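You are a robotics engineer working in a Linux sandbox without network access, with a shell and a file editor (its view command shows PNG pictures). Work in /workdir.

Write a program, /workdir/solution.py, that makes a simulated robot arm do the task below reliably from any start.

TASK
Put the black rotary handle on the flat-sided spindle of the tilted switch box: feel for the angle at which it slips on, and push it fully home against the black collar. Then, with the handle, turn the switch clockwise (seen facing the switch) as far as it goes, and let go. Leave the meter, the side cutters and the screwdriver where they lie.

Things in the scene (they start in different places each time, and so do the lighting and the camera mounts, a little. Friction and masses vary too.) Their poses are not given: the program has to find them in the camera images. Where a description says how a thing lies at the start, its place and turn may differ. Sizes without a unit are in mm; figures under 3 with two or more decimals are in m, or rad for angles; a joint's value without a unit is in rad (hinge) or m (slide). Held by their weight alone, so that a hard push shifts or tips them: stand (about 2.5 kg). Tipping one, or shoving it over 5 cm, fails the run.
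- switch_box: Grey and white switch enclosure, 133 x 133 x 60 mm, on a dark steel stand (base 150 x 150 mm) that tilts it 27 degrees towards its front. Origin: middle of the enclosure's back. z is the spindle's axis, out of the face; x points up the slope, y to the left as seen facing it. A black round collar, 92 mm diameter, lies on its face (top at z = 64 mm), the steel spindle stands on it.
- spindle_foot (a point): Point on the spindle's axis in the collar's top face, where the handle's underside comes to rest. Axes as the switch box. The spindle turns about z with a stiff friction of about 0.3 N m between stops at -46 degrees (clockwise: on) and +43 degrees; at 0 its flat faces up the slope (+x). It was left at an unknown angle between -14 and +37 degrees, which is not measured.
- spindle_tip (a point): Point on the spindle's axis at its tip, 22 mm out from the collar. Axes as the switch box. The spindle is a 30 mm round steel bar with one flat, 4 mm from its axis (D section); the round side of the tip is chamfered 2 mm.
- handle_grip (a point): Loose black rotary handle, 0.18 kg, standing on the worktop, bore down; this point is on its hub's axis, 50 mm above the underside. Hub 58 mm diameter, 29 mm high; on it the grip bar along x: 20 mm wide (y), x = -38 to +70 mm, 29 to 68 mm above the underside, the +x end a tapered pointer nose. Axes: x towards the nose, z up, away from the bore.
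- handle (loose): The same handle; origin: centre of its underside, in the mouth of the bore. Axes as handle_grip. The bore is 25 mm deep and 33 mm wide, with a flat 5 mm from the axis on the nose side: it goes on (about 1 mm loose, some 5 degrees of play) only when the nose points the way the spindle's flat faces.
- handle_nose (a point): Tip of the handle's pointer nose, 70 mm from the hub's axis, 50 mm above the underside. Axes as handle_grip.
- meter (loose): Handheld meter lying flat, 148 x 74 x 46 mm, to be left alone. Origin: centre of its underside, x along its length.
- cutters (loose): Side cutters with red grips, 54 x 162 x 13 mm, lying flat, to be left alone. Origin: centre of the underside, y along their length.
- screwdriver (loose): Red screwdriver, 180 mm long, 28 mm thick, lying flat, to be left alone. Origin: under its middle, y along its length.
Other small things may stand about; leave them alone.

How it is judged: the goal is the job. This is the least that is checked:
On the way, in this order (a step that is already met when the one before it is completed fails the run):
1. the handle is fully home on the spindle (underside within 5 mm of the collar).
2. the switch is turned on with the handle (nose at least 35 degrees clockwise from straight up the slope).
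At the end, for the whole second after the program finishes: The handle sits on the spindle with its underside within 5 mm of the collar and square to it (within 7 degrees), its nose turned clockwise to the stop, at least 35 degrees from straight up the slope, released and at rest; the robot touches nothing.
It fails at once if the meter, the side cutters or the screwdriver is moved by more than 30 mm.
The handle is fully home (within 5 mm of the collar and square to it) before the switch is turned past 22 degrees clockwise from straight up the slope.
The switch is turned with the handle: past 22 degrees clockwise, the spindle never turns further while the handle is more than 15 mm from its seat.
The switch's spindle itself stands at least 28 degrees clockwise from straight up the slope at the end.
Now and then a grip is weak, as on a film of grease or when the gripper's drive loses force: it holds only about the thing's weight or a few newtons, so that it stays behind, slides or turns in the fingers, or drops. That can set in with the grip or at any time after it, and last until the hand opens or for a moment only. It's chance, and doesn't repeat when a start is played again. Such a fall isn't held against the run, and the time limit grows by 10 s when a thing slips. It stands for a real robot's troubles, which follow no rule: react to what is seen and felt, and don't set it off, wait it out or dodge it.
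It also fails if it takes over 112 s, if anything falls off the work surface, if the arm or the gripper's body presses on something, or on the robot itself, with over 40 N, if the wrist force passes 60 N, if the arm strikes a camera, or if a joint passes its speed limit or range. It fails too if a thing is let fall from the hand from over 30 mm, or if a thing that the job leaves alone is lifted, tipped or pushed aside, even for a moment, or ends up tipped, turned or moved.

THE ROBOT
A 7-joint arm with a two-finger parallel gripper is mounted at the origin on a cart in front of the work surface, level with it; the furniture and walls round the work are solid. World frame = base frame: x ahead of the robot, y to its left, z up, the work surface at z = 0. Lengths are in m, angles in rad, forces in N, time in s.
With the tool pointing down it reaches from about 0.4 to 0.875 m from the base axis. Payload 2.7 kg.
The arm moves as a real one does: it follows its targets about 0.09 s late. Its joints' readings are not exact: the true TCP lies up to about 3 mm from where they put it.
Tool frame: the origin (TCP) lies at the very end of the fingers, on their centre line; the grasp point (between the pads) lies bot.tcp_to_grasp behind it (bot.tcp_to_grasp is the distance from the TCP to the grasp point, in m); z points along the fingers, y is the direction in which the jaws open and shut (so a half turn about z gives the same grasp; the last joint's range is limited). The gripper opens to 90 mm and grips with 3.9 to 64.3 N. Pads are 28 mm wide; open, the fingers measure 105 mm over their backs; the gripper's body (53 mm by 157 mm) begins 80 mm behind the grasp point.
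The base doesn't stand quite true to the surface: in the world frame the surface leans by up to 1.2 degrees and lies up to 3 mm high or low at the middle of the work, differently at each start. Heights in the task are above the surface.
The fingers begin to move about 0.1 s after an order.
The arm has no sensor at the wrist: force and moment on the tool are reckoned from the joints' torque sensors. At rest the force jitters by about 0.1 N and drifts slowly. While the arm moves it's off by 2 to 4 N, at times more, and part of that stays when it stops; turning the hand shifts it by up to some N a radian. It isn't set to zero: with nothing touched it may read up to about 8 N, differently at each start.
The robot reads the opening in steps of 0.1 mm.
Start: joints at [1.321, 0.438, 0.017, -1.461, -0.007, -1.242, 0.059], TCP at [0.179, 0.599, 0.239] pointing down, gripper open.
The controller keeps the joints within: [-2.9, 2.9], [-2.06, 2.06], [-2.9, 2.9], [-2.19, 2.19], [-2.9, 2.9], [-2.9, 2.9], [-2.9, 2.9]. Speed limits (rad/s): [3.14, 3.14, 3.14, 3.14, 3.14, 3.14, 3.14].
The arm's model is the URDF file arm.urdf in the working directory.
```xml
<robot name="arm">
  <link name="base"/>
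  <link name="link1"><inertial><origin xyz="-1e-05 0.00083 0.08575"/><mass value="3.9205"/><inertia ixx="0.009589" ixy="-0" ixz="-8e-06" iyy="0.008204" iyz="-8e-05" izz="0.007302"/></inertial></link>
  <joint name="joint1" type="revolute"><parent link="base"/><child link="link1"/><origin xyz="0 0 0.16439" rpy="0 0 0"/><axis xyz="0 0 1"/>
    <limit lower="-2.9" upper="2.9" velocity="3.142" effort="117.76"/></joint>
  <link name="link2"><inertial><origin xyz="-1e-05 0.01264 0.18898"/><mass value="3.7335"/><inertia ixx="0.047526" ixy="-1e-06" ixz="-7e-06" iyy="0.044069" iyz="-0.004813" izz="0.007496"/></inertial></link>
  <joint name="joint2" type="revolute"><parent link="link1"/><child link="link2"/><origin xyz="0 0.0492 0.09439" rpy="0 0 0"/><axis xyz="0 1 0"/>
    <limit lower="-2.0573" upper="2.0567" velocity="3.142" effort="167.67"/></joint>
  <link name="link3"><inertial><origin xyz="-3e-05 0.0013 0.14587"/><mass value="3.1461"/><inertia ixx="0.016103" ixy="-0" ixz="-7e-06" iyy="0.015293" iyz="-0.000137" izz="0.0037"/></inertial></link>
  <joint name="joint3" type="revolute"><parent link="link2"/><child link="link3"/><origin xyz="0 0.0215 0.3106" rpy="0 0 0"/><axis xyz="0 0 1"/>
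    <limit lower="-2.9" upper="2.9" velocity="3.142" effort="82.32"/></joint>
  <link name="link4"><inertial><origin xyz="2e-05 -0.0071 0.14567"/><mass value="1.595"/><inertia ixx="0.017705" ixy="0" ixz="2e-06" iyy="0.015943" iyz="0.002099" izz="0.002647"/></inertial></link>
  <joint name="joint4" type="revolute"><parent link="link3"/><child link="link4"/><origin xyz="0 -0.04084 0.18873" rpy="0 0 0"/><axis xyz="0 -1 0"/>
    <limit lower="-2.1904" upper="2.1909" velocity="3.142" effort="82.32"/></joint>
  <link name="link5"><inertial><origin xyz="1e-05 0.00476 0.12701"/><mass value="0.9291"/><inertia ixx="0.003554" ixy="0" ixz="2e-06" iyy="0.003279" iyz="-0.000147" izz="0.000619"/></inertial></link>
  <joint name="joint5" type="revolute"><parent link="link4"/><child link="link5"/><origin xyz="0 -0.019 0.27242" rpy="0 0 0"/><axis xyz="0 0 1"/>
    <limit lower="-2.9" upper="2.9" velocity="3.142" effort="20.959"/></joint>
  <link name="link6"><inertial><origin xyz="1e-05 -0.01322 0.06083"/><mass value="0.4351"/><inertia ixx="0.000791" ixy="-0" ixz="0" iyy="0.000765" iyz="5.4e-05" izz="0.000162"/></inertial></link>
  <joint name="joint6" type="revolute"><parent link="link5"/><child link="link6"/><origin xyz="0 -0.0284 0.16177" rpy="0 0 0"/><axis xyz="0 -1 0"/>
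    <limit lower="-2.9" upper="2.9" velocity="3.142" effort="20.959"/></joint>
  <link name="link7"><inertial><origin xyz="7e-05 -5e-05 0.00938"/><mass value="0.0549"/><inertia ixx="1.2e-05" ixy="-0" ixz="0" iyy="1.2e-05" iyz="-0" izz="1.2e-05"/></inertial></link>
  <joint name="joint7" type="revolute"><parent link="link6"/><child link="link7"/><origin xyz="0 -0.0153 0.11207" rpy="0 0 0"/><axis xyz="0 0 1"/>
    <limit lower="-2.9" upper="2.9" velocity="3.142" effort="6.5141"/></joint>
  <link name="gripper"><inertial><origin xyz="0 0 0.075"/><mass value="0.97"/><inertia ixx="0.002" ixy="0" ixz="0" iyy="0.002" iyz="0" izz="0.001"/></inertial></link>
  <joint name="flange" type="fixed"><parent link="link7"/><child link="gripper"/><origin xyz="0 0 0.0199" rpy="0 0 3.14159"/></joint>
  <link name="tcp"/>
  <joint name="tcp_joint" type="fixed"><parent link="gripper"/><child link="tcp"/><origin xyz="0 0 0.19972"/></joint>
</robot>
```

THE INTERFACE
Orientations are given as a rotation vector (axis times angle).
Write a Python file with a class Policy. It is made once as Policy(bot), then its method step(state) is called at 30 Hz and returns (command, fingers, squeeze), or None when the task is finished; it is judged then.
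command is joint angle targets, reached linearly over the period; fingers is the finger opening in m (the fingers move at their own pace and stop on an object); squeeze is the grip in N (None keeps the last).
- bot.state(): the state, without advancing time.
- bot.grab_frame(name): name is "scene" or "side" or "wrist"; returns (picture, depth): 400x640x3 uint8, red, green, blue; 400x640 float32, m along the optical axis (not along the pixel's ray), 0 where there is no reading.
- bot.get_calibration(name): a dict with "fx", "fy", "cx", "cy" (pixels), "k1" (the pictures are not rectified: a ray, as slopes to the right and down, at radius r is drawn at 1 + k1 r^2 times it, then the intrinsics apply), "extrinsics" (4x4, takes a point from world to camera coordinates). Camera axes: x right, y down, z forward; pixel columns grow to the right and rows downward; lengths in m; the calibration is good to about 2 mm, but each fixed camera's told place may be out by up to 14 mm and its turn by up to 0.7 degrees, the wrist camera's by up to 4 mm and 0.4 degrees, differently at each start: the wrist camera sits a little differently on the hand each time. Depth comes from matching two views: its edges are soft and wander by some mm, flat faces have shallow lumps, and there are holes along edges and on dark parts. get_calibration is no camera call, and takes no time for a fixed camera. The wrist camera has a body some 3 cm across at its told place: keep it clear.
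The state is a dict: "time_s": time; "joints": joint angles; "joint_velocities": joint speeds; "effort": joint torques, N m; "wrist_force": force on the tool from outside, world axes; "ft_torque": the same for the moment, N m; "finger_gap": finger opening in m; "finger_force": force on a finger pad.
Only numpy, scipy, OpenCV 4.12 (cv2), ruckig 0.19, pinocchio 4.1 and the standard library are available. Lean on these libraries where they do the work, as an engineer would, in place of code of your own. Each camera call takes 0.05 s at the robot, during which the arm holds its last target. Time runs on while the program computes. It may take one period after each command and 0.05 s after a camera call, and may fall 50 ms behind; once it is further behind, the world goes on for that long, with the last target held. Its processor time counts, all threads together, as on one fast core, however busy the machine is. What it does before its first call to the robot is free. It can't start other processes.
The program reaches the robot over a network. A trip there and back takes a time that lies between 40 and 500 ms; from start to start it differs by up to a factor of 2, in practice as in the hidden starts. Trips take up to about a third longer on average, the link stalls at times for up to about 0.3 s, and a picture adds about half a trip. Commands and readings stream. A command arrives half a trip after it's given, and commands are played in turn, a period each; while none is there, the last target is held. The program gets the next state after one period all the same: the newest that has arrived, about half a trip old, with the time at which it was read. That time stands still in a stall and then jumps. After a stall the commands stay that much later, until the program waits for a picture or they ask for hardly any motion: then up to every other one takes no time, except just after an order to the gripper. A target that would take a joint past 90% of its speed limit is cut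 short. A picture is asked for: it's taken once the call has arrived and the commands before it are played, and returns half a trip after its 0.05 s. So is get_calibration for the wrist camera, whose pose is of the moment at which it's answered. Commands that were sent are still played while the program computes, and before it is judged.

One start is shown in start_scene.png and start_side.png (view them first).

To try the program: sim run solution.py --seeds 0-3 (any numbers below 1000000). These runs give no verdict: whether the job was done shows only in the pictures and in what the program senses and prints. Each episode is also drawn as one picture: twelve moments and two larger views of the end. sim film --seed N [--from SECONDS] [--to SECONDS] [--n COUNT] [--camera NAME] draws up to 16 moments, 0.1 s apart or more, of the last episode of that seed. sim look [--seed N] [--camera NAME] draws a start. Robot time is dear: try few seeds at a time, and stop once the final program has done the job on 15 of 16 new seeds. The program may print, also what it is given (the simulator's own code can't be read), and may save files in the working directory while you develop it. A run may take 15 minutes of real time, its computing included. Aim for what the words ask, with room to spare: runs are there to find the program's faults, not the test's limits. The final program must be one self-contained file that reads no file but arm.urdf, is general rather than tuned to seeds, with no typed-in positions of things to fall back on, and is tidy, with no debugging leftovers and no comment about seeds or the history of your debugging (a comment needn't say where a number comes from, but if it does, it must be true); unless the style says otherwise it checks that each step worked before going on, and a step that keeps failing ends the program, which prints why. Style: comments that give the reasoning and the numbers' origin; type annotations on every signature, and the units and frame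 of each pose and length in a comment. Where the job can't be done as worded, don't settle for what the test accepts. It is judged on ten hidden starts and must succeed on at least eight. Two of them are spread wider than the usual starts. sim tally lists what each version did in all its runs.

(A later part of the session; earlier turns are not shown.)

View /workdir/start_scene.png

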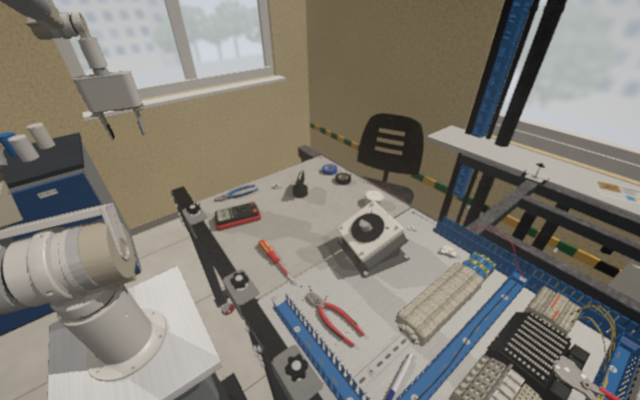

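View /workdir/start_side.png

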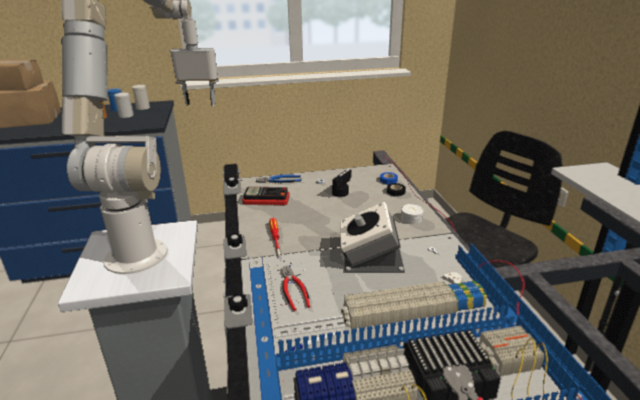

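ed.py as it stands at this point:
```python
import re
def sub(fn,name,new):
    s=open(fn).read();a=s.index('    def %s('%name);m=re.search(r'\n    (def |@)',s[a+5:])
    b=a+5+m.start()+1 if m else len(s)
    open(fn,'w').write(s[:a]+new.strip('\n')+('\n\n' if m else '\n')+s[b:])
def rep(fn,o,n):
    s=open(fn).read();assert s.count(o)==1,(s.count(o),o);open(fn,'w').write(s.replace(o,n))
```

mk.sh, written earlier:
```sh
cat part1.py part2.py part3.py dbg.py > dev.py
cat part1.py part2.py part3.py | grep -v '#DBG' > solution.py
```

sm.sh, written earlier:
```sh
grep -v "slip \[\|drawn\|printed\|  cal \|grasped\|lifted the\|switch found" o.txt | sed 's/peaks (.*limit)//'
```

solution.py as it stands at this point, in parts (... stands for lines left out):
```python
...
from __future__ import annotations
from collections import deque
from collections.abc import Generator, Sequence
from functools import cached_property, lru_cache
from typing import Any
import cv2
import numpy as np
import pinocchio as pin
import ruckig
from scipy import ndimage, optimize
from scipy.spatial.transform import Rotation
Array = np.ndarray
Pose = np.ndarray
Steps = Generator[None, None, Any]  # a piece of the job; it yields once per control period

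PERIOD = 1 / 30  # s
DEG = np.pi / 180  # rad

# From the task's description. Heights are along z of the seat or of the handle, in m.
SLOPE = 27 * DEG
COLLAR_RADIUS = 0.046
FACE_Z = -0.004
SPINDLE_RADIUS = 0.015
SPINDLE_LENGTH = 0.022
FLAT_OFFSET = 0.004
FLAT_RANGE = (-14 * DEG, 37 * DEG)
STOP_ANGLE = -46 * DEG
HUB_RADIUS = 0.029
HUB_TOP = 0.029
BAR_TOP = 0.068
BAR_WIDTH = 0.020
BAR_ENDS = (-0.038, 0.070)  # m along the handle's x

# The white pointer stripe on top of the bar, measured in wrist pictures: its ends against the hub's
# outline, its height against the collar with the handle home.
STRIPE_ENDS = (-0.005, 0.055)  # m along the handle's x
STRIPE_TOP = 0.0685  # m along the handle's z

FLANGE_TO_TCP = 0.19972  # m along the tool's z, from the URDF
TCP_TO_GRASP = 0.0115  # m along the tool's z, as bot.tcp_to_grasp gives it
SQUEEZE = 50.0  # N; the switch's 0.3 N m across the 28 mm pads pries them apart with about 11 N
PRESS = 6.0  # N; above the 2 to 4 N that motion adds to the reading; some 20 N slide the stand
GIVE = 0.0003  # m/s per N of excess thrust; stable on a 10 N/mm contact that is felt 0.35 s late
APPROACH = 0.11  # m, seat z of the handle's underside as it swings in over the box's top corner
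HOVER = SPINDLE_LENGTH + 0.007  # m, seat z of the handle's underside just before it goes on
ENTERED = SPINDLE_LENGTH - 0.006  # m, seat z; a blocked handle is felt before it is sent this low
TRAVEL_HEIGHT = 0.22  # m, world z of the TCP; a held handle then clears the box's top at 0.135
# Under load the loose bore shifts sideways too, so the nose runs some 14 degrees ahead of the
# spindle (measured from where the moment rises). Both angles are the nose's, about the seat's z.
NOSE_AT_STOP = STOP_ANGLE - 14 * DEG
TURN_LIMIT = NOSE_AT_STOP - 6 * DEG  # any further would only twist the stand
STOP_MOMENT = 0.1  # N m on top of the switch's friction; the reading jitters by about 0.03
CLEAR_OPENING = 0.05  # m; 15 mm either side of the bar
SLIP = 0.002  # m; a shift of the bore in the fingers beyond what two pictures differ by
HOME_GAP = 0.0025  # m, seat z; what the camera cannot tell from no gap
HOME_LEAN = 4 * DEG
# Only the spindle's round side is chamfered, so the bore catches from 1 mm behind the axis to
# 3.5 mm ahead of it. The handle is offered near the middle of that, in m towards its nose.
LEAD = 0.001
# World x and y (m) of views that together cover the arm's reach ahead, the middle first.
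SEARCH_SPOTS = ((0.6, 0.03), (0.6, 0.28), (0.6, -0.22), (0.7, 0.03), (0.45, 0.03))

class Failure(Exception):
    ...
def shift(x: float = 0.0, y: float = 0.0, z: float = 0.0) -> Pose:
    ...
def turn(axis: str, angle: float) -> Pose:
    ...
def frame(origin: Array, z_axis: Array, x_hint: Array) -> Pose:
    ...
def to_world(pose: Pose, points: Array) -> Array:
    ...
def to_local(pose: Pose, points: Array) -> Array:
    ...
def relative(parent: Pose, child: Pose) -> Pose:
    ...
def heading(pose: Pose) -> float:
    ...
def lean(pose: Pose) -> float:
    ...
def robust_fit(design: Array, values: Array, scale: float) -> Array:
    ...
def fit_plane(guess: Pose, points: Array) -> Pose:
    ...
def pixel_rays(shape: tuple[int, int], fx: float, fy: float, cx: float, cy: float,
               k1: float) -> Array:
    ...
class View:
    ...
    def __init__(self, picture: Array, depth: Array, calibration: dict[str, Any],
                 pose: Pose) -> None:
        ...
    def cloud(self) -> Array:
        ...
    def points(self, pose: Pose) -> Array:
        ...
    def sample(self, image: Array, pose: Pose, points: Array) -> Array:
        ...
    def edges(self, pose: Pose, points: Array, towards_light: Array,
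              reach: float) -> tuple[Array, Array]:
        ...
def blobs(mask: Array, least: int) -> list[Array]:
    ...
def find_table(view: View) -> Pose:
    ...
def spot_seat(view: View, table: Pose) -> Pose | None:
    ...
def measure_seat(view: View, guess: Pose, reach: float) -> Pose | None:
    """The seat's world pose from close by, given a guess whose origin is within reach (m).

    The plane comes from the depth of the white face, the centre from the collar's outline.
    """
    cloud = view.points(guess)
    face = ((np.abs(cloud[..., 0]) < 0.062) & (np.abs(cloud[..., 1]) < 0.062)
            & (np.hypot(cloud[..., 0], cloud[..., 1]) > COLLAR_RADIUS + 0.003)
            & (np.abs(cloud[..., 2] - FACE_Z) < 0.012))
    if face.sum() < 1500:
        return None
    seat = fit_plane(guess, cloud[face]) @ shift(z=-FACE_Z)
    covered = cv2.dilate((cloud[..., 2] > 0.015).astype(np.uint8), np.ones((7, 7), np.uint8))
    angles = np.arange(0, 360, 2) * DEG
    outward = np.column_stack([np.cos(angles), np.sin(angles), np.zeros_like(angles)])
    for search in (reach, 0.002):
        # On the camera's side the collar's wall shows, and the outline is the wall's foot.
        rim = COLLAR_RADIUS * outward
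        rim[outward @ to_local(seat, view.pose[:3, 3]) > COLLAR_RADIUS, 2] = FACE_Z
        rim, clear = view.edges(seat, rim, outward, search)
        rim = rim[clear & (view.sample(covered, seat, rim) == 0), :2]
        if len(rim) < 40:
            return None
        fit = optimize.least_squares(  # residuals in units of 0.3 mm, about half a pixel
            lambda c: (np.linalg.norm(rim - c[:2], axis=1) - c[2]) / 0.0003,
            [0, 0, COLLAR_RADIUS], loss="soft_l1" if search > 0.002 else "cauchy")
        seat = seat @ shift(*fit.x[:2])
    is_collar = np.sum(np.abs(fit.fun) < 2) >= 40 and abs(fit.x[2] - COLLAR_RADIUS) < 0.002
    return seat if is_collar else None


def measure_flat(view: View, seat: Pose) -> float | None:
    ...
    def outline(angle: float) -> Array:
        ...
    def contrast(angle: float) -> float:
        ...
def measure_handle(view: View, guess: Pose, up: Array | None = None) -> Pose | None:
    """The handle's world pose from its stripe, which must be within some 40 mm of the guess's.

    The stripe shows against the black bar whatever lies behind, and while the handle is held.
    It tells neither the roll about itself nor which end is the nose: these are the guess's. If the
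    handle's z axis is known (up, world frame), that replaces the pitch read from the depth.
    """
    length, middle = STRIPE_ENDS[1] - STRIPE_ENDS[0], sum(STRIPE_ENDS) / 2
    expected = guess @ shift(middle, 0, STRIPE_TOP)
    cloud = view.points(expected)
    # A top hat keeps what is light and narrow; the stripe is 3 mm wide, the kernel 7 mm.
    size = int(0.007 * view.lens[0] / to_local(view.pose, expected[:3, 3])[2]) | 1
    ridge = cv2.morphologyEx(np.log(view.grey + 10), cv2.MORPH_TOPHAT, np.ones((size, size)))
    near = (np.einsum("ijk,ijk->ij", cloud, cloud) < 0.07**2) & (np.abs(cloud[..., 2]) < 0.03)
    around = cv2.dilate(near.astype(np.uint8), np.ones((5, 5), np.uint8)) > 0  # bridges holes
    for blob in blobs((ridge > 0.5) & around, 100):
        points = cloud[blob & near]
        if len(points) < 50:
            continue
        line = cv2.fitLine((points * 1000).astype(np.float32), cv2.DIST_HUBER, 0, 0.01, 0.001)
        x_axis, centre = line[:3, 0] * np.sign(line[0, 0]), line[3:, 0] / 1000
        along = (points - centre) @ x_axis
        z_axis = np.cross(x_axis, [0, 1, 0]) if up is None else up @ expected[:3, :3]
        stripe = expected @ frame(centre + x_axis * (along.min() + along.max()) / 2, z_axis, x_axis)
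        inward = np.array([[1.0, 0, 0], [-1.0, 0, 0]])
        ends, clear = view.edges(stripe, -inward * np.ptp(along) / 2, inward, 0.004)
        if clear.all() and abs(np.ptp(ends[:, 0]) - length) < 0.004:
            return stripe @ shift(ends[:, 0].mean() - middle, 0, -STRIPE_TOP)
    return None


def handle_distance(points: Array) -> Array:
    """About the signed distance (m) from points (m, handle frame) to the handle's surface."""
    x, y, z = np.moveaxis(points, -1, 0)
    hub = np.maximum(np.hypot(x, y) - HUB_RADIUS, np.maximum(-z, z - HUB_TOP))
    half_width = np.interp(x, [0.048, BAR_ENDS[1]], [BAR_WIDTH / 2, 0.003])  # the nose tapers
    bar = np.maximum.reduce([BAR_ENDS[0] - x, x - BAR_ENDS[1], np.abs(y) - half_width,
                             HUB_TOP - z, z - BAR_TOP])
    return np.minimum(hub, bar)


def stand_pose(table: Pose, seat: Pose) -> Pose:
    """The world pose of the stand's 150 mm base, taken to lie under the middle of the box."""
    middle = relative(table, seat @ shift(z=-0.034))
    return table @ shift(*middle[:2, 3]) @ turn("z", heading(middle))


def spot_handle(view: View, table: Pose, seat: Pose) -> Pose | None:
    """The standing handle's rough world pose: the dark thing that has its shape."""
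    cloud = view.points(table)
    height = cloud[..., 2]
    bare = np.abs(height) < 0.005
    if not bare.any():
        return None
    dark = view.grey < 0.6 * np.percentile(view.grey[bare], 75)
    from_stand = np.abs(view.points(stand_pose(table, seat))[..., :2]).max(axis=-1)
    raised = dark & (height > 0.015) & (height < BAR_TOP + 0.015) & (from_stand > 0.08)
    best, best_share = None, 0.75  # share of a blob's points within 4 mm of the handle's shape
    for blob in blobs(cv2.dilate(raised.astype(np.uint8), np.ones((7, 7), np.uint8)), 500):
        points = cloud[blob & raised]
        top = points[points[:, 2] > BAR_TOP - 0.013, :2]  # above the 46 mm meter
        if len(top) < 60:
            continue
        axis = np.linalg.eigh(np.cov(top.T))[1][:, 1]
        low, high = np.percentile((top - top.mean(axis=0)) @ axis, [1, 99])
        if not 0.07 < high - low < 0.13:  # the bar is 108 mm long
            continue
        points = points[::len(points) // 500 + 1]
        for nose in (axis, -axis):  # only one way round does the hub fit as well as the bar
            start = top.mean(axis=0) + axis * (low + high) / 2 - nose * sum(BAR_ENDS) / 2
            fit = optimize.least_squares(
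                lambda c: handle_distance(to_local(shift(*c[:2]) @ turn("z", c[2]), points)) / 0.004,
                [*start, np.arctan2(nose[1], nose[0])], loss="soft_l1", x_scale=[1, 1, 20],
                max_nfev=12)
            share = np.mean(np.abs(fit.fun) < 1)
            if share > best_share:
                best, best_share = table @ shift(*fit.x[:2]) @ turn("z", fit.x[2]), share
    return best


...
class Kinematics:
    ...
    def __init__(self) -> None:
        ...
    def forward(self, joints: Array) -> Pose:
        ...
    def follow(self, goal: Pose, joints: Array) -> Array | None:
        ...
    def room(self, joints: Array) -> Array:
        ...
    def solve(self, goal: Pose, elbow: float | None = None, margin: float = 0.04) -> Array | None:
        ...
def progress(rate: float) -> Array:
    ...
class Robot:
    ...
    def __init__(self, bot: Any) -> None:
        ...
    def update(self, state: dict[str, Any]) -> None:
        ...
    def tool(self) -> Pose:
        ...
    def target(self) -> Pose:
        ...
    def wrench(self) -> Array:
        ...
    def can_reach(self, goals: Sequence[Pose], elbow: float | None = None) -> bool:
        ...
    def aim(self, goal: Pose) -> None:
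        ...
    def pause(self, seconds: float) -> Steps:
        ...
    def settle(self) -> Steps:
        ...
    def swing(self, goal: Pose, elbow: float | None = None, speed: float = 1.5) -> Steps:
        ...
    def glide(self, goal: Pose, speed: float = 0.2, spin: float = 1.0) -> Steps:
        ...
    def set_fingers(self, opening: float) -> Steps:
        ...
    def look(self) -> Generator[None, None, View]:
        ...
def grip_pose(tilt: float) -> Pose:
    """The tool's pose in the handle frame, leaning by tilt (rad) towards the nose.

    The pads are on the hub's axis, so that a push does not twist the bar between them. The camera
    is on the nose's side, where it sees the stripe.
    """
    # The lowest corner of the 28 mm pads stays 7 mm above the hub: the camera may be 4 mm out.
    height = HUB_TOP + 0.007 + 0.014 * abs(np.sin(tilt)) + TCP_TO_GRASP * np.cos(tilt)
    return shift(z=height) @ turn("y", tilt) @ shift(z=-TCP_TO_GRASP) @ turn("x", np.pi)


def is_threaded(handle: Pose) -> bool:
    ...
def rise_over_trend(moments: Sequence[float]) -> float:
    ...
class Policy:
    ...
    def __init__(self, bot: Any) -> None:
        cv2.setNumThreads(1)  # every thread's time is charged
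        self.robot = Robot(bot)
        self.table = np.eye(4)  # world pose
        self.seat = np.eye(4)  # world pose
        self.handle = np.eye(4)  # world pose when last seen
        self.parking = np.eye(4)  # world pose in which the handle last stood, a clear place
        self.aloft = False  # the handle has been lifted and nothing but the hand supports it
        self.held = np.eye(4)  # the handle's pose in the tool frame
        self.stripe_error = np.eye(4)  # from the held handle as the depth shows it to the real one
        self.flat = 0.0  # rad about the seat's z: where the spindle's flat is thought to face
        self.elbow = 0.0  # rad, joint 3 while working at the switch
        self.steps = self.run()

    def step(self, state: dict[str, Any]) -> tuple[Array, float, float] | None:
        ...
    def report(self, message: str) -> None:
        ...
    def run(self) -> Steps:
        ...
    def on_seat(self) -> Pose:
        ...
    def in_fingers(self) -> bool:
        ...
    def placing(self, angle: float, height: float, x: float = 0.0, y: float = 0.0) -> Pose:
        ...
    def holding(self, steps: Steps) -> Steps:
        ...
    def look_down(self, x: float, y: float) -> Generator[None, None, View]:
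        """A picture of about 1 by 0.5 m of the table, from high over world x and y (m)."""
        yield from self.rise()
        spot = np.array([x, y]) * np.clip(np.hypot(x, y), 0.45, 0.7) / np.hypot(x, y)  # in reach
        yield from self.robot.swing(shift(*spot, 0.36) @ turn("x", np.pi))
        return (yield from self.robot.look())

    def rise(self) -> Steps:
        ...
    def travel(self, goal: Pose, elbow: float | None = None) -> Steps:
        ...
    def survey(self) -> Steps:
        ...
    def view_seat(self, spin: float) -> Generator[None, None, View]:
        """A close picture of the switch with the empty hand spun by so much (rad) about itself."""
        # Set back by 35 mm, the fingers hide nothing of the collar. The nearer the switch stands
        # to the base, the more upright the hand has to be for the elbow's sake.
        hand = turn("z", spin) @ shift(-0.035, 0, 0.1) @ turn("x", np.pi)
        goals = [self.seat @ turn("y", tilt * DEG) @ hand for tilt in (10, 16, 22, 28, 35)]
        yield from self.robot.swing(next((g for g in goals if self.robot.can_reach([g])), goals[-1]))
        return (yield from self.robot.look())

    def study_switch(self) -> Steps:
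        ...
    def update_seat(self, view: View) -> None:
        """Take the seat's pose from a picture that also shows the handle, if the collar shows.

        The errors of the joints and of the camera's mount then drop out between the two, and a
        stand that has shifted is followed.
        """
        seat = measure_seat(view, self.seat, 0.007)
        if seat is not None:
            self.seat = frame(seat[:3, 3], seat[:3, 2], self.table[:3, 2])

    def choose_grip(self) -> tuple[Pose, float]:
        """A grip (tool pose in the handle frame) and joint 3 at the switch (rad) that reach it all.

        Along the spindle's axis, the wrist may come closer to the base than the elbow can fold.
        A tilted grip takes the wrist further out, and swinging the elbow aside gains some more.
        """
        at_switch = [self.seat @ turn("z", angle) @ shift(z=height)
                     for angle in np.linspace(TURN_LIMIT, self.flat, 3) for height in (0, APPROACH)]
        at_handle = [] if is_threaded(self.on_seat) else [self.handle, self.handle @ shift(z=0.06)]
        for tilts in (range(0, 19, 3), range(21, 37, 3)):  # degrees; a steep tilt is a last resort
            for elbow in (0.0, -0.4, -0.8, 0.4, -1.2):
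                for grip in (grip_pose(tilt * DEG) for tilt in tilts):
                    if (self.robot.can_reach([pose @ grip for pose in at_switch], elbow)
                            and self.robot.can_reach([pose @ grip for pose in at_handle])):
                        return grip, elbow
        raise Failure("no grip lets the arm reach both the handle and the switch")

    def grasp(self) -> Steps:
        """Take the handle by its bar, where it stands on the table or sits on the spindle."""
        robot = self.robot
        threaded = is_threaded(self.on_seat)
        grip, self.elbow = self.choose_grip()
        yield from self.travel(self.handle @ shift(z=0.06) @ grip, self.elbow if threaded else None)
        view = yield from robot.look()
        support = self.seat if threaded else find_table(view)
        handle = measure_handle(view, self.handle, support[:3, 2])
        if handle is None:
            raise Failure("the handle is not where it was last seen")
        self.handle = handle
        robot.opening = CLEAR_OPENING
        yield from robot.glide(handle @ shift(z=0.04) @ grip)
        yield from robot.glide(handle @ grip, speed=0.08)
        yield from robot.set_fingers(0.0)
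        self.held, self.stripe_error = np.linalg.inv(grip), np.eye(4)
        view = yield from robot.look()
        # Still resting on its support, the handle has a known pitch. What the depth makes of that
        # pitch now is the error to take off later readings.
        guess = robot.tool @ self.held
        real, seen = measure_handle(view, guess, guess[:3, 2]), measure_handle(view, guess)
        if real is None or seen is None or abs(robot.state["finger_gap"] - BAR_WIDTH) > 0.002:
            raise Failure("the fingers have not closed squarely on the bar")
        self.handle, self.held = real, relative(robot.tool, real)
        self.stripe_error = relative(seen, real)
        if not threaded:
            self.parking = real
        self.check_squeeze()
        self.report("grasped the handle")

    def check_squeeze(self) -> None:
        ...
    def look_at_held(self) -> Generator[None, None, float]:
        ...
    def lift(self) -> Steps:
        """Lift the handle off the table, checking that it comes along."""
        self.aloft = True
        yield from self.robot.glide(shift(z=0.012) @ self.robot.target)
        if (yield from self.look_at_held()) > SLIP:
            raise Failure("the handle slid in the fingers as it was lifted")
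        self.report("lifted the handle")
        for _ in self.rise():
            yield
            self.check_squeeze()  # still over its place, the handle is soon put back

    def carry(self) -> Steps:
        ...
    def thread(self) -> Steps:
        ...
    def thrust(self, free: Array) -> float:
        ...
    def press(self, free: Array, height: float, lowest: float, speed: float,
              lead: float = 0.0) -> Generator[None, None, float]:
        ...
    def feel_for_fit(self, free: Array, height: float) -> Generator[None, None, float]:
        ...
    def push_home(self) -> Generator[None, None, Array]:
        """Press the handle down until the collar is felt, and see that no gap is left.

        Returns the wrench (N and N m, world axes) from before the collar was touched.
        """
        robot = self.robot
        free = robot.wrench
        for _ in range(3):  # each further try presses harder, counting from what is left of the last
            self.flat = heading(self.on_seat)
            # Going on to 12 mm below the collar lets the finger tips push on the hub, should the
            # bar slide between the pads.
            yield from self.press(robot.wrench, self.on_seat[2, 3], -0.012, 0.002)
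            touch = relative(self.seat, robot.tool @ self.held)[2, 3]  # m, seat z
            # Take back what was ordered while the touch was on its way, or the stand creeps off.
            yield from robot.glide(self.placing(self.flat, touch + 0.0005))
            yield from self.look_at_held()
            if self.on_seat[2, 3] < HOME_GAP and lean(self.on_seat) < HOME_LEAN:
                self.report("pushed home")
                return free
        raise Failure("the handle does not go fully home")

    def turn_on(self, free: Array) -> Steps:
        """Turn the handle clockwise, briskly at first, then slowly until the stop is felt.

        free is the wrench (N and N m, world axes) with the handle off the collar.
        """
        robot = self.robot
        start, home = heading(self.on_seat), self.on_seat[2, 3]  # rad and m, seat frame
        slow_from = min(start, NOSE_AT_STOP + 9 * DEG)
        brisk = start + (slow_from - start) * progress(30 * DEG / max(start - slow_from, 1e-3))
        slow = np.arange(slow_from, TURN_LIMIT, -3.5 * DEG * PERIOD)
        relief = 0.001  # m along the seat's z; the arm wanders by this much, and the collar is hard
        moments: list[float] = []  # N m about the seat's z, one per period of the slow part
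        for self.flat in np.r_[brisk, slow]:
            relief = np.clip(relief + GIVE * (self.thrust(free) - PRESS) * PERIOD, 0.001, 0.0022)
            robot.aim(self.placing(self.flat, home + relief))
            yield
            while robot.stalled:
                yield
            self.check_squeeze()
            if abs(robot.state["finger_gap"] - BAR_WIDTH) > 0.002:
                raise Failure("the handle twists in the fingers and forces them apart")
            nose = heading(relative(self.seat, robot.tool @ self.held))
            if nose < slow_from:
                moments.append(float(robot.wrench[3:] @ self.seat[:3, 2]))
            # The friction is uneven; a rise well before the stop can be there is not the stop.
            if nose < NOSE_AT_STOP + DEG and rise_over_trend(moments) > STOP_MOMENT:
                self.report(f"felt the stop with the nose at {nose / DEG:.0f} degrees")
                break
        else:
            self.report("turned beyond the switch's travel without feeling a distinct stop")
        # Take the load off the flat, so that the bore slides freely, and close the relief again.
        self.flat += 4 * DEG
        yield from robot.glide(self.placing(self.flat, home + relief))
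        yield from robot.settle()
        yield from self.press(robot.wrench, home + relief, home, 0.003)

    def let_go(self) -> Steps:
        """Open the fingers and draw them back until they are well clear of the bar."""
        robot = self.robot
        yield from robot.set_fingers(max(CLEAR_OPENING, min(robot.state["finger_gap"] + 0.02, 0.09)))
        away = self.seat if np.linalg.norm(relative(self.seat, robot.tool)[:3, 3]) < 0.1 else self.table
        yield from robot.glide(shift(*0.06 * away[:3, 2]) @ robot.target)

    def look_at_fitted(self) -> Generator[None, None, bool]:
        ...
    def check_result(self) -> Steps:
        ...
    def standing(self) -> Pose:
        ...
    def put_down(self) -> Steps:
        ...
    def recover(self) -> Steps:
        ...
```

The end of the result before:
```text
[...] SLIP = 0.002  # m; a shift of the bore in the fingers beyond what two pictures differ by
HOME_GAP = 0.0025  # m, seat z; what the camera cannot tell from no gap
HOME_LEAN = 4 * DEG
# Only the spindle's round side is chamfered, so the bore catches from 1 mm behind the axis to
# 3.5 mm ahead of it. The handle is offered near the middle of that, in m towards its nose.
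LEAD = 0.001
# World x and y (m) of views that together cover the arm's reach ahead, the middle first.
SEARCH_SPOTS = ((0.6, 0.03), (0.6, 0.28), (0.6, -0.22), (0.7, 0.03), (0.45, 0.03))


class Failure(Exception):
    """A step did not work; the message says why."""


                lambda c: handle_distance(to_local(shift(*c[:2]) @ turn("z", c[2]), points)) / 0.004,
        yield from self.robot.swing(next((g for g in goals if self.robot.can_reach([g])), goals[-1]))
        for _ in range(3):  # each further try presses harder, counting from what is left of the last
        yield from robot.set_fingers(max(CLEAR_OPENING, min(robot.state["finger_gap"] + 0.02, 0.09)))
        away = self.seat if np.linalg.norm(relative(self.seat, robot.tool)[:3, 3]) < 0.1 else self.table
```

```bash
cd /workdir; python3 - <<'E'
from ed import *
P='part3.py';A='part1.py'
rep(A,"SPINDLE_RADIUS = 0.015\n","")
rep(A,"# From the task's description. Heights are along z of the seat or of the handle, in m.","# From the task's description: the switch in m and rad in the seat frame,")
rep(A,"HUB_RADIUS = 0.029","# and the handle in m in its own frame.\nHUB_RADIUS = 0.029")
rep(A,"# m along the handle's x\n\n# The white","# along x\n\n# The white")
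rep(A,"HOME_GAP = 0.0025  # m, seat z; what the camera cannot tell from no gap\nHOME_LEAN = 4 * DEG","HOME_GAP = 0.0025  # m, seat z; half of what the task allows, and above the camera's error\nHOME_LEAN = 4 * DEG  # from the seat's z; about what 1.5 mm of clearance permits over 22 mm")
rep(A,'''            fit = optimize.least_squares(
                lambda c: handle_distance(to_local(shift(*c[:2]) @ turn("z", c[2]), points)) / 0.004,
                [*start, np.arctan2(nose[1], nose[0])], loss="soft_l1", x_scale=[1, 1, 20],
                max_nfev=12)
''','''            fit = optimize.least_squares(handle_misfit, [*start, np.arctan2(nose[1], nose[0])],
                                         loss="soft_l1", x_scale=[1, 1, 20], max_nfev=12,
                                         args=(points,))
''')
rep(A,'''def handle_distance(points: Array) -> Array:
    """About the signed distance (m) from points (m, handle frame) to the handle's surface."""
    x, y, z = np.moveaxis(points, -1, 0)
''','''def handle_misfit(place: Array, points: Array) -> Array:
    """How far points lie from the surface of a standing handle, in units of the depth's 4 mm error.

    The points (m) and the handle's place (x and y in m, heading in rad) are in the table frame.
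    """
    x, y, z = to_local(shift(*place[:2]) @ turn("z", place[2]), points).T
''')
rep(A,"return np.minimum(hub, bar)","return np.minimum(hub, bar) / 0.004")
rep(A,"    middle = relative(table, seat @ shift(z=-0.034))","    middle = relative(table, seat @ shift(z=FACE_Z - 0.030))  # the box is 60 mm deep")
rep(A,"    dark = view.grey < 0.6","    # Dark is judged against the lit table; the stand is dark too, and is left out by its place.\n    dark = view.grey < 0.6")
rep(A,"    face = ((np.abs(cloud[..., 0])","    # The face between the collar and the box's edges, a few mm short of both (m, guess's frame).\n    face = ((np.abs(cloud[..., 0])")
rep(A,"    covered = cv2.dilate","    # Whatever stands well out from the face, handle or finger, may hide the collar's outline.\n    covered = cv2.dilate")
rep(P,'''        spot = np.array([x, y]) * np.clip(np.hypot(x, y), 0.45, 0.7) / np.hypot(x, y)  # in reach
        yield from self.robot.swing(shift(*spot, 0.36)''','''        yield from self.robot.swing(shift(x, y, 0.36)''')
rep(P,"        yield from self.robot.swing(next((g for g in goals if self.robot.can_reach([g])), goals[-1]))","        goal = next((pose for pose in goals if self.robot.can_reach([pose])), goals[-1])\n        yield from self.robot.swing(goal)")
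rep(P,'''turn("x", np.pi)
        goals''','''turn("x", np.pi)  # m, seat frame
        goals''')
rep(P,"# each further try presses harder, counting from what is left of the last","# each try counts from the force left by the last, so presses harder")
rep(P,'''        yield from robot.set_fingers(max(CLEAR_OPENING, min(robot.state["finger_gap"] + 0.02, 0.09)))
        away = self.seat if np.linalg.norm(relative(self.seat, robot.tool)[:3, 3]) < 0.1 else self.table
        yield from robot.glide(shift(*0.06 * away[:3, 2]) @ robot.target)''','''        yield from robot.set_fingers(CLEAR_OPENING)
        at_switch = np.linalg.norm(relative(self.seat, robot.tool)[:3, 3]) < 0.1  # m
        support = self.seat if at_switch else self.table
        yield from robot.glide(shift(*0.06 * support[:3, 2]) @ robot.target)  # m along its z''')
rep(P,'''        seat = measure_seat(view, self.seat, 0.007)
''','''        seat = measure_seat(view, self.seat, 0.007)
        if seat is None:
            seat = measure_seat(view, self.seat, 0.016)  # m; nearly out to the face's edge
''')
rep(P,'''        for self.flat in np.r_[brisk, slow]:
''','''        for angle in np.r_[brisk, slow]:
            self.flat = float(angle)
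''')
rep(P,"# rad about the seat's z: where the spindle's flat is thought to face","# rad about the seat's z: the nose's direction that suits the spindle")
rep(P,"        relief = 0.001  # m along the seat's z; the arm wanders by this much, and the collar is hard\n","        # The arm wanders by about 1 mm and the collar is hard, so the hand is ordered back a little\n        # (m along the seat's z) lest it shove the stand.\n        relief = 0.001\n")
rep(P,"# from the held handle as the depth shows it to the real one","# the held handle's pose in its frame as the depth shows it")
rep(P,"        yield from self.travel(self.handle @ shift(z=0.06)","        # From 0.06 m up the handle's z, the fingers are clear of the bar and the stripe is in view.\n        yield from self.travel(self.handle @ shift(z=0.06)")
rep(P,"self.robot.glide(shift(z=0.012) @ self.robot.target)","self.robot.glide(shift(z=0.012) @ self.robot.target)  # m, world z")
s=open(P).read().replace("self.flat","self.angle");open(P,'w').write(s)
rep(P,"        self.angle = float(np.median([heading(relative(self.seat, f)) for f in flats] or FLAT_RANGE))","        angles = [heading(relative(self.seat, flat)) for flat in flats]\n        self.angle = float(np.median(angles or FLAT_RANGE))")
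rep(P,'''        at_switch = [self.seat @ turn("z", angle) @ shift(z=height)
                     for angle in np.linspace(TURN_LIMIT, self.angle, 3) for height in (0, APPROACH)]''','''        at_switch = [self.seat @ turn("z", angle) @ shift(z=height) for height in (0, APPROACH)
                     for angle in np.linspace(TURN_LIMIT, self.angle, 3)]  # world handle poses''')
E
sh mk.sh; awk 'length>100' solution.py; grep -n "DBG\|TAG\|LOG" solution.py
cat > t4.py <<'E'
from solution import *
import pickle,glob,collections
from multiprocessing import Pool
def one(f):
    L,V,seat,held=pickle.load(open(f,'rb'));out=[]
    if held is None:return out
    for nm,fn in dict(same=lambda i:i,dim=lambda i:i*.5,bright=lambda i:(i*1.6).clip(0,255),haze=lambda i:255*(i/255.)**.65).items():
        W=[View(fn(x[1]),*x[2:5]) for x in V[:6]]
        tb=find_table(W[0]);s=spot_seat(W[0],tb);h=spot_handle(W[0],tb,s) if s is not None else None
        if h is None: out.append((f,nm,'spot',s is None));continue
        ms=[measure_seat(v,s,.014) for v in W[1:4]]
        if any(m is None for m in ms):out.append((f,nm,'seat'));continue
        if sum(measure_flat(v,m) is None for v,m in zip(W[1:4],ms))>0:out.append((f,nm,'flat'))
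        if any(measure_handle(v,h) is None for v in W[4:6]):out.append((f,nm,'stripe'))
    return out
F=glob.glob('data/r_*');print(len(F))
for o in Pool(4).map(one,F):
    for x in o:print(x)
E
OMP_NUM_THREADS=1 python3 t4.py
```

```text
31
('data/r_9095.pkl', 'same', 'spot', False)
('data/r_9095.pkl', 'dim', 'spot', False)
('data/r_9095.pkl', 'bright', 'spot', False)
('data/r_9095.pkl', 'haze', 'flat')
('data/r_9095.pkl', 'haze', 'stripe')
('data/r_4180.pkl', 'haze', 'flat')
('data/r_4180.pkl', 'haze', 'stripe')
```

```bash
cd /workdir; python3 - <<'E'
from ed import *
rep('part1.py',"    for blob in blobs((ridge > 0.5) & around, 100):\n","    contrasts = (0.5, 0.3)  # log ratios of grey levels; glare on the bar leaves only the lower\n    for blob in (b for least in contrasts for b in blobs((ridge > least) & around, 100)):\n")
E
sh mk.sh; OMP_NUM_THREADS=1 python3 t4.py | grep -v 9095; sim run solution.py --seeds 1000-1007 > o.txt; sh sm.sh; sim run solution.py --seeds 1008-1015 > o.txt; sh sm.sh; grep drawn o.txt
```

```text
31
('data/r_4180.pkl', 'haze', 'flat')
seed 1000: ran (45.18 s, 0.07 s of it while the program computed)
  : {'wrist_N': 23.99, 'joint_speed': 0.47}
    [ 29.5 s] slipped on at 31 degrees
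    [ 33.0 s] pushed home
    [ 39.7 s] felt the stop with the nose at -61 degrees
    [ 43.8 s] done: the handle is -0.3 mm from the collar, 0.3 degrees off square, its nose at -55 degrees
seed 1001: ran (50.04 s, 0.08 s of it while the program computed)
  : {'wrist_N': 14.07, 'joint_speed': 0.48}
    [ 35.0 s] slipped on at -5 degrees
    [ 38.4 s] pushed home
    [ 44.4 s] felt the stop with the nose at -63 degrees
    [ 48.6 s] done: the handle is -0.3 mm from the collar, 0.2 degrees off square, its nose at -56 degrees
seed 1002: ran (46.26 s, 0.09 s of it while the program computed)
  : {'wrist_N': 14.42, 'joint_speed': 0.47}
    [ 30.8 s] slipped on at 7 degrees
    [ 34.1 s] pushed home
    [ 40.4 s] felt the stop with the nose at -62 degrees
    [ 44.8 s] done: the handle is -0.0 mm from the collar, 0.1 degrees off square, its nose at -56 degrees
seed 1003: ran (50.68 s, 0.07 s of it while the program computed)
  : {'wrist_N': 17.9, 'joint_speed': 0.47}
    [ 16.1 s] recovering: the grip is weak
    [ 36.3 s] slipped on at 22 degrees
    [ 39.9 s] pushed home
    [ 45.6 s] felt the stop with the nose at -59 degrees
    [ 49.3 s] done: the handle is -0.2 mm from the collar, 0.6 degrees off square, its nose at -54 degrees
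seed 1004: ran (52.48 s, 0.07 s of it while the program computed)
  : {'wrist_N': 15.8, 'joint_speed': 0.47}
    [ 34.5 s] slipped on at 28 degrees
    [ 38.2 s] pushed home
    [ 45.6 s] felt the stop with the nose at -64 degrees
    [ 51.0 s] done: the handle is -0.1 mm from the collar, 0.3 degrees off square, its nose at -56 degrees
seed 1005: ran (54.91 s, 0.07 s of it while the program computed)
  : {'wrist_N': 20.51, 'joint_speed': 0.48}
    [ 17.8 s] recovering: the grip is weak
    [ 39.5 s] slipped on at 3 degrees
    [ 43.3 s] pushed home
    [ 49.3 s] felt the stop with the nose at -62 degrees
    [ 53.5 s] done: the handle is -0.0 mm from the collar, 0.4 degrees off square, its nose at -56 degrees
seed 1006: ran (48.08 s, 0.07 s of it while the program computed)
  : {'wrist_N': 20.33, 'joint_speed': 0.48}
    [ 33.0 s] slipped on at 11 degrees
    [ 36.2 s] pushed home
    [ 42.2 s] felt the stop with the nose at -61 degrees
    [ 46.6 s] done: the handle is 0.2 mm from the collar, 0.1 degrees off square, its nose at -57 degrees
seed 1007: ran (46.92 s, 0.08 s of it while the program computed)
  : {'wrist_N': 11.84, 'joint_speed': 0.48}
    [ 32.2 s] slipped on at -11 degrees
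    [ 35.5 s] pushed home
    [ 41.6 s] felt the stop with the nose at -65 degrees
    [ 45.5 s] done: the handle is -0.5 mm from the collar, 0.0 degrees off square, its nose at -55 degrees
8 run
seed 1008: ran (48.57 s, 0.32 s of it while the program computed)
  : {'wrist_N': 15.36, 'joint_speed': 0.47}
    [ 34.4 s] slipped on at 6 degrees
    [ 37.4 s] pushed home
    [ 43.2 s] felt the stop with the nose at -61 degrees
    [ 47.2 s] done: the handle is 0.2 mm from the collar, 0.2 degrees off square, its nose at -56 degrees
seed 1009: ran (44.43 s, 0.1 s of it while the program computed)
  : {'wrist_N': 20.49, 'joint_speed': 0.47}
    [ 29.8 s] slipped on at -6 degrees
    [ 33.3 s] pushed home
    [ 39.2 s] felt the stop with the nose at -63 degrees
    [ 43.0 s] done: the handle is -0.4 mm from the collar, 0.1 degrees off square, its nose at -56 degrees
seed 1010: ran (58.83 s, 0.09 s of it while the program computed)
  : {'wrist_N': 13.7, 'joint_speed': 0.48}
    [ 18.9 s] recovering: the grip is weak
    [ 42.0 s] slipped on at 19 degrees
    [ 45.6 s] pushed home
    [ 52.8 s] turned beyond the switch's travel without feeling a distinct stop
    [ 57.4 s] done: the handle is 0.2 mm from the collar, 0.4 degrees off square, its nose at -54 degrees
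seed 1011: ran (45.5 s, 0.1 s of it while the program computed)
  : {'wrist_N': 18.96, 'joint_speed': 0.47}
    [ 29.7 s] slipped on at 13 degrees
    [ 32.9 s] pushed home
    [ 38.9 s] felt the stop with the nose at -62 degrees
    [ 44.1 s] done: the handle is -0.1 mm from the collar, 0.2 degrees off square, its nose at -55 degrees
seed 1012: ran (47.47 s, 0.07 s of it while the program computed)
  : {'wrist_N': 15.24, 'joint_speed': 0.47}
    [ 31.1 s] slipped on at 22 degrees
    [ 34.8 s] pushed home
    [ 41.7 s] felt the stop with the nose at -63 degrees
    [ 46.0 s] done: the handle is -0.4 mm from the collar, 0.0 degrees off square, its nose at -53 degrees
seed 1013: ran (65.69 s, 0.08 s of it while the program computed)
  : {'wrist_N': 12.98, 'joint_speed': 0.47}
    [ 20.9 s] recovering: the handle slid in the fingers as it was lifted
    [ 49.8 s] slipped on at 14 degrees
    [ 53.4 s] pushed home
    [ 60.1 s] felt the stop with the nose at -63 degrees
    [ 64.2 s] done: the handle is 0.1 mm from the collar, 0.3 degrees off square, its nose at -57 degrees
seed 1014: ran (44.29 s, 0.08 s of it while the program computed)
  : {'wrist_N': 13.38, 'joint_speed': 0.47}
    [ 28.9 s] slipped on at 16 degrees
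    [ 32.3 s] pushed home
    [ 39.1 s] felt the stop with the nose at -64 degrees
    [ 42.9 s] done: the handle is -0.3 mm from the collar, 0.5 degrees off square, its nose at -54 degrees
seed 1015: ran (47.09 s, 0.08 s of it while the program computed)
  : {'wrist_N': 19.14, 'joint_speed': 0.47}
    [ 32.9 s] slipped on at 2 degrees
    [ 36.0 s] pushed home
    [ 41.6 s] felt the stop with the nose at -61 degrees
    [ 45.6 s] done: the handle is 0.4 mm from the collar, 0.2 degrees off square, its nose at -57 degrees
8 run
seed 1008 drawn, picture: /workdir/pics/film_75_1008.png
seed 1009 drawn, picture: /workdir/pics/film_75_1009.png
seed 1010 drawn, picture: /workdir/pics/film_75_1010.png
seed 1011 drawn, picture: /workdir/pics/film_75_1011.png
seed 1012 drawn, picture: /workdir/pics/film_75_1012.png
seed 1013 drawn, picture: /workdir/pics/film_75_1013.png
seed 1014 drawn, picture: /workdir/pics/film_75_1014.png
seed 1015 drawn, picture: /workdir/pics/film_75_1015.png
```

```bash
cd /workdir; python3 - <<'E'
import cv2,glob,numpy as np,ast
t=[]
for s in range(1000,1016):
    im=cv2.imread(glob.glob(f'pics/film_*_{s}.png')[0])
    a=cv2.resize(im[675:1050,60:540],(333,260));b=np.vstack([im[70:200,70:230],im[520:650,970:1130]])
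    t.append(np.hstack([a,b]))
cv2.imwrite('a.png',np.vstack([np.hstack(t[i:i+4]) for i in range(0,16,4)]))
for n in ast.walk(ast.parse(open('solution.py').read())):
    if isinstance(n,ast.FunctionDef) and (n.returns is None or any(a.annotation is None and a.arg!='self' for a in n.args.args)):print('unannotated',n.name)
E
sim tally | tail -8; grep -n -i "seed\|open(" solution.py; wc -l solution.py; mkdir -p scratch; mv cap*.py v?.py t?.py f_*.py part?.py dev.py dbg.py ed.py pl.py st.py mock.py util.py *.sh o.txt w?.png b.png c.png data scratch/; ls
```

View /workdir/a.png

```text
version 10, f_drop75.py: 1 runs, on seeds 22; peak wrist force 2 N, highest fall 47 mm, largest shift of a thing to be left alone 124 mm
version 11, f_drop150.py: 1 runs, on seeds 19; peak wrist force 29 N, highest fall 1 mm, largest shift of a thing to be left alone 0 mm
version 12, f_elbow.py: 2 runs, on seeds 5,11; peak wrist force 21 N, highest fall 0 mm, largest shift of a thing to be left alone 0 mm
version 13, f_blind.py: 1 runs, on seeds 17; peak wrist force 20 N, highest fall 0 mm, largest shift of a thing to be left alone 0 mm
version 14, dev.py: 8 runs, on seeds 24-31; peak wrist force 26 N, highest fall 0 mm, largest shift of a thing to be left alone 0 mm
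version 15, f_blind.py: 3 runs, on seeds 17,19,27; peak wrist force 24 N, highest fall 0 mm, largest shift of a thing to be left alone 0 mm
version 16, f_drop150.py: 1 runs, on seeds 19; peak wrist force 32 N, highest fall 2 mm, largest shift of a thing to be left alone 0 mm
version 17, solution.py as it stands: 16 runs, on seeds 1000-1015; peak wrist force 24 N, highest fall 0 mm, largest shift of a thing to be left alone 0 mm
429:            seed = np.array([np.arctan2(goal[1, 3], goal[0, 3]) - 0.7 * aside,
431:            seed[6] = heading(relative(self.forward(seed), goal))
432:            joints = self.follow(goal, seed)
1086 solution.py
a.png
arm.urdf
pics
scratch
solution.py
start_scene.png
start_side.png
```

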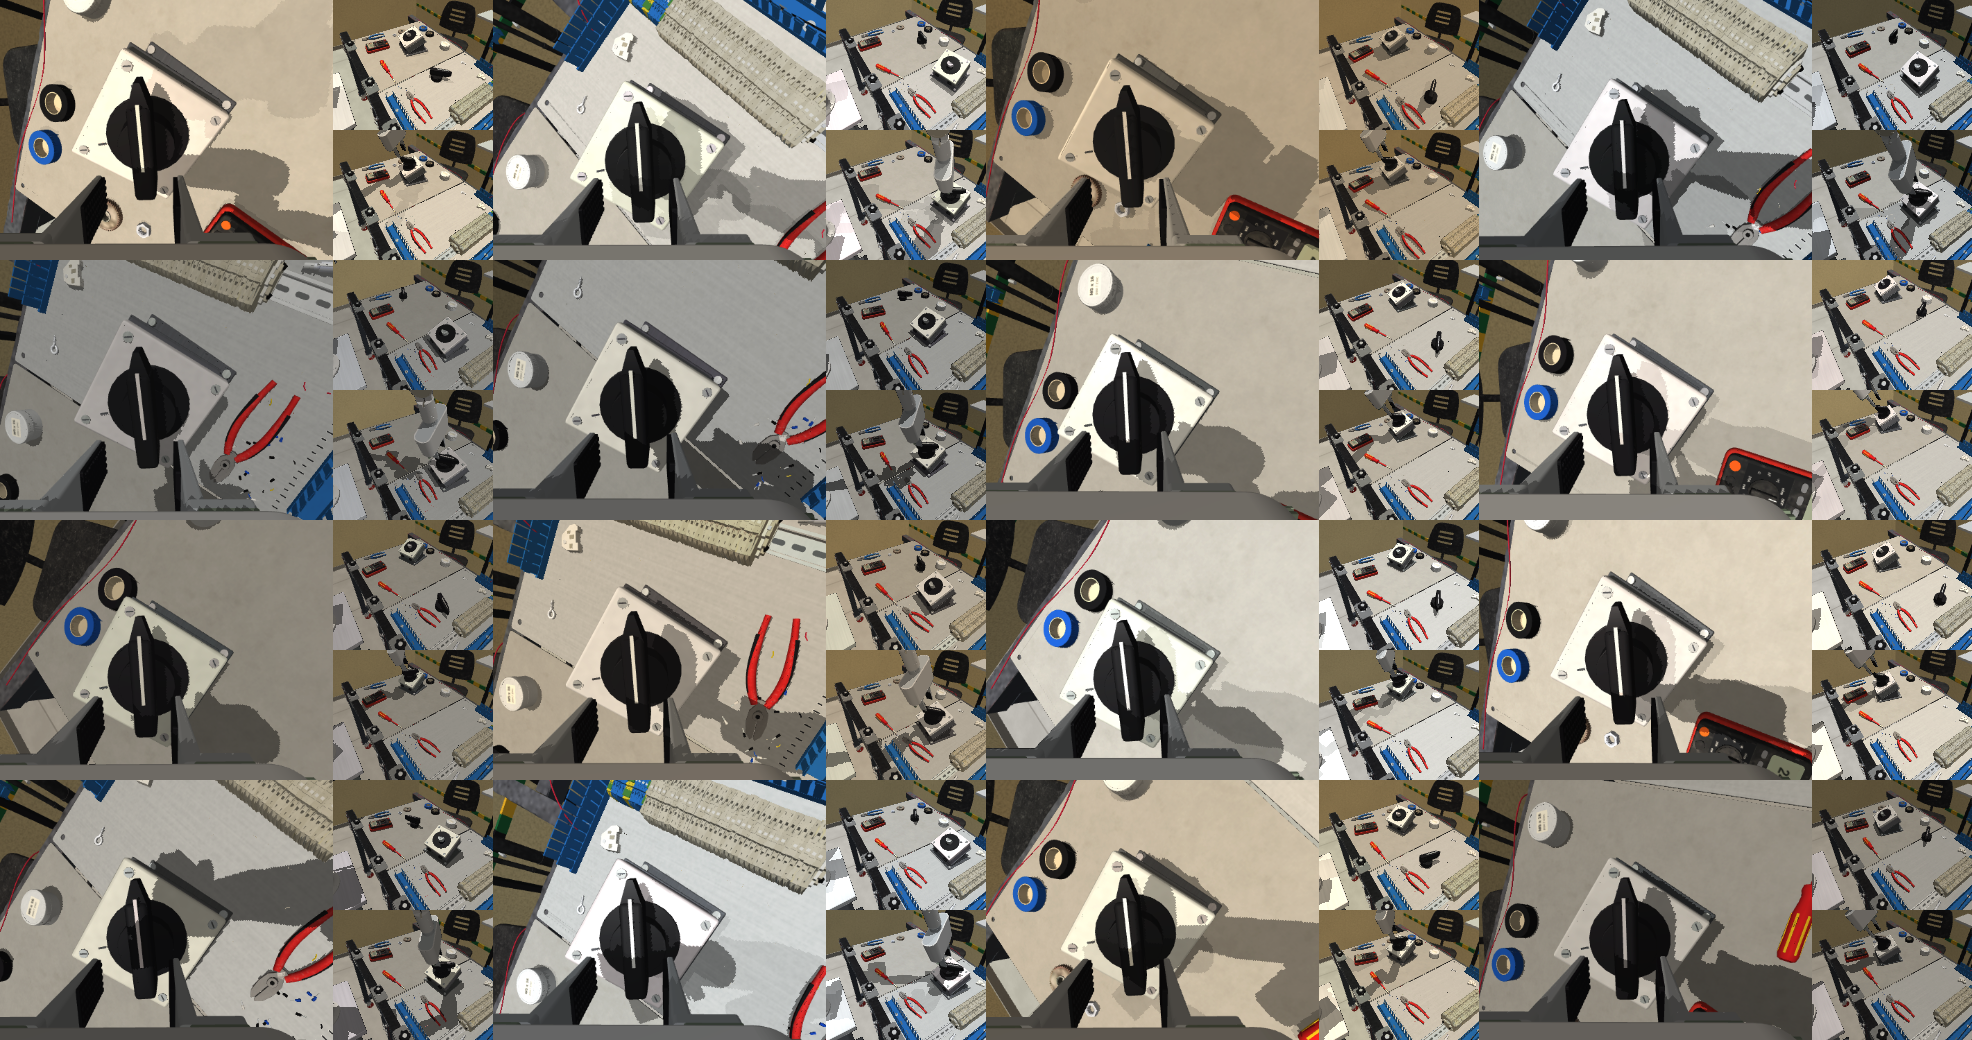

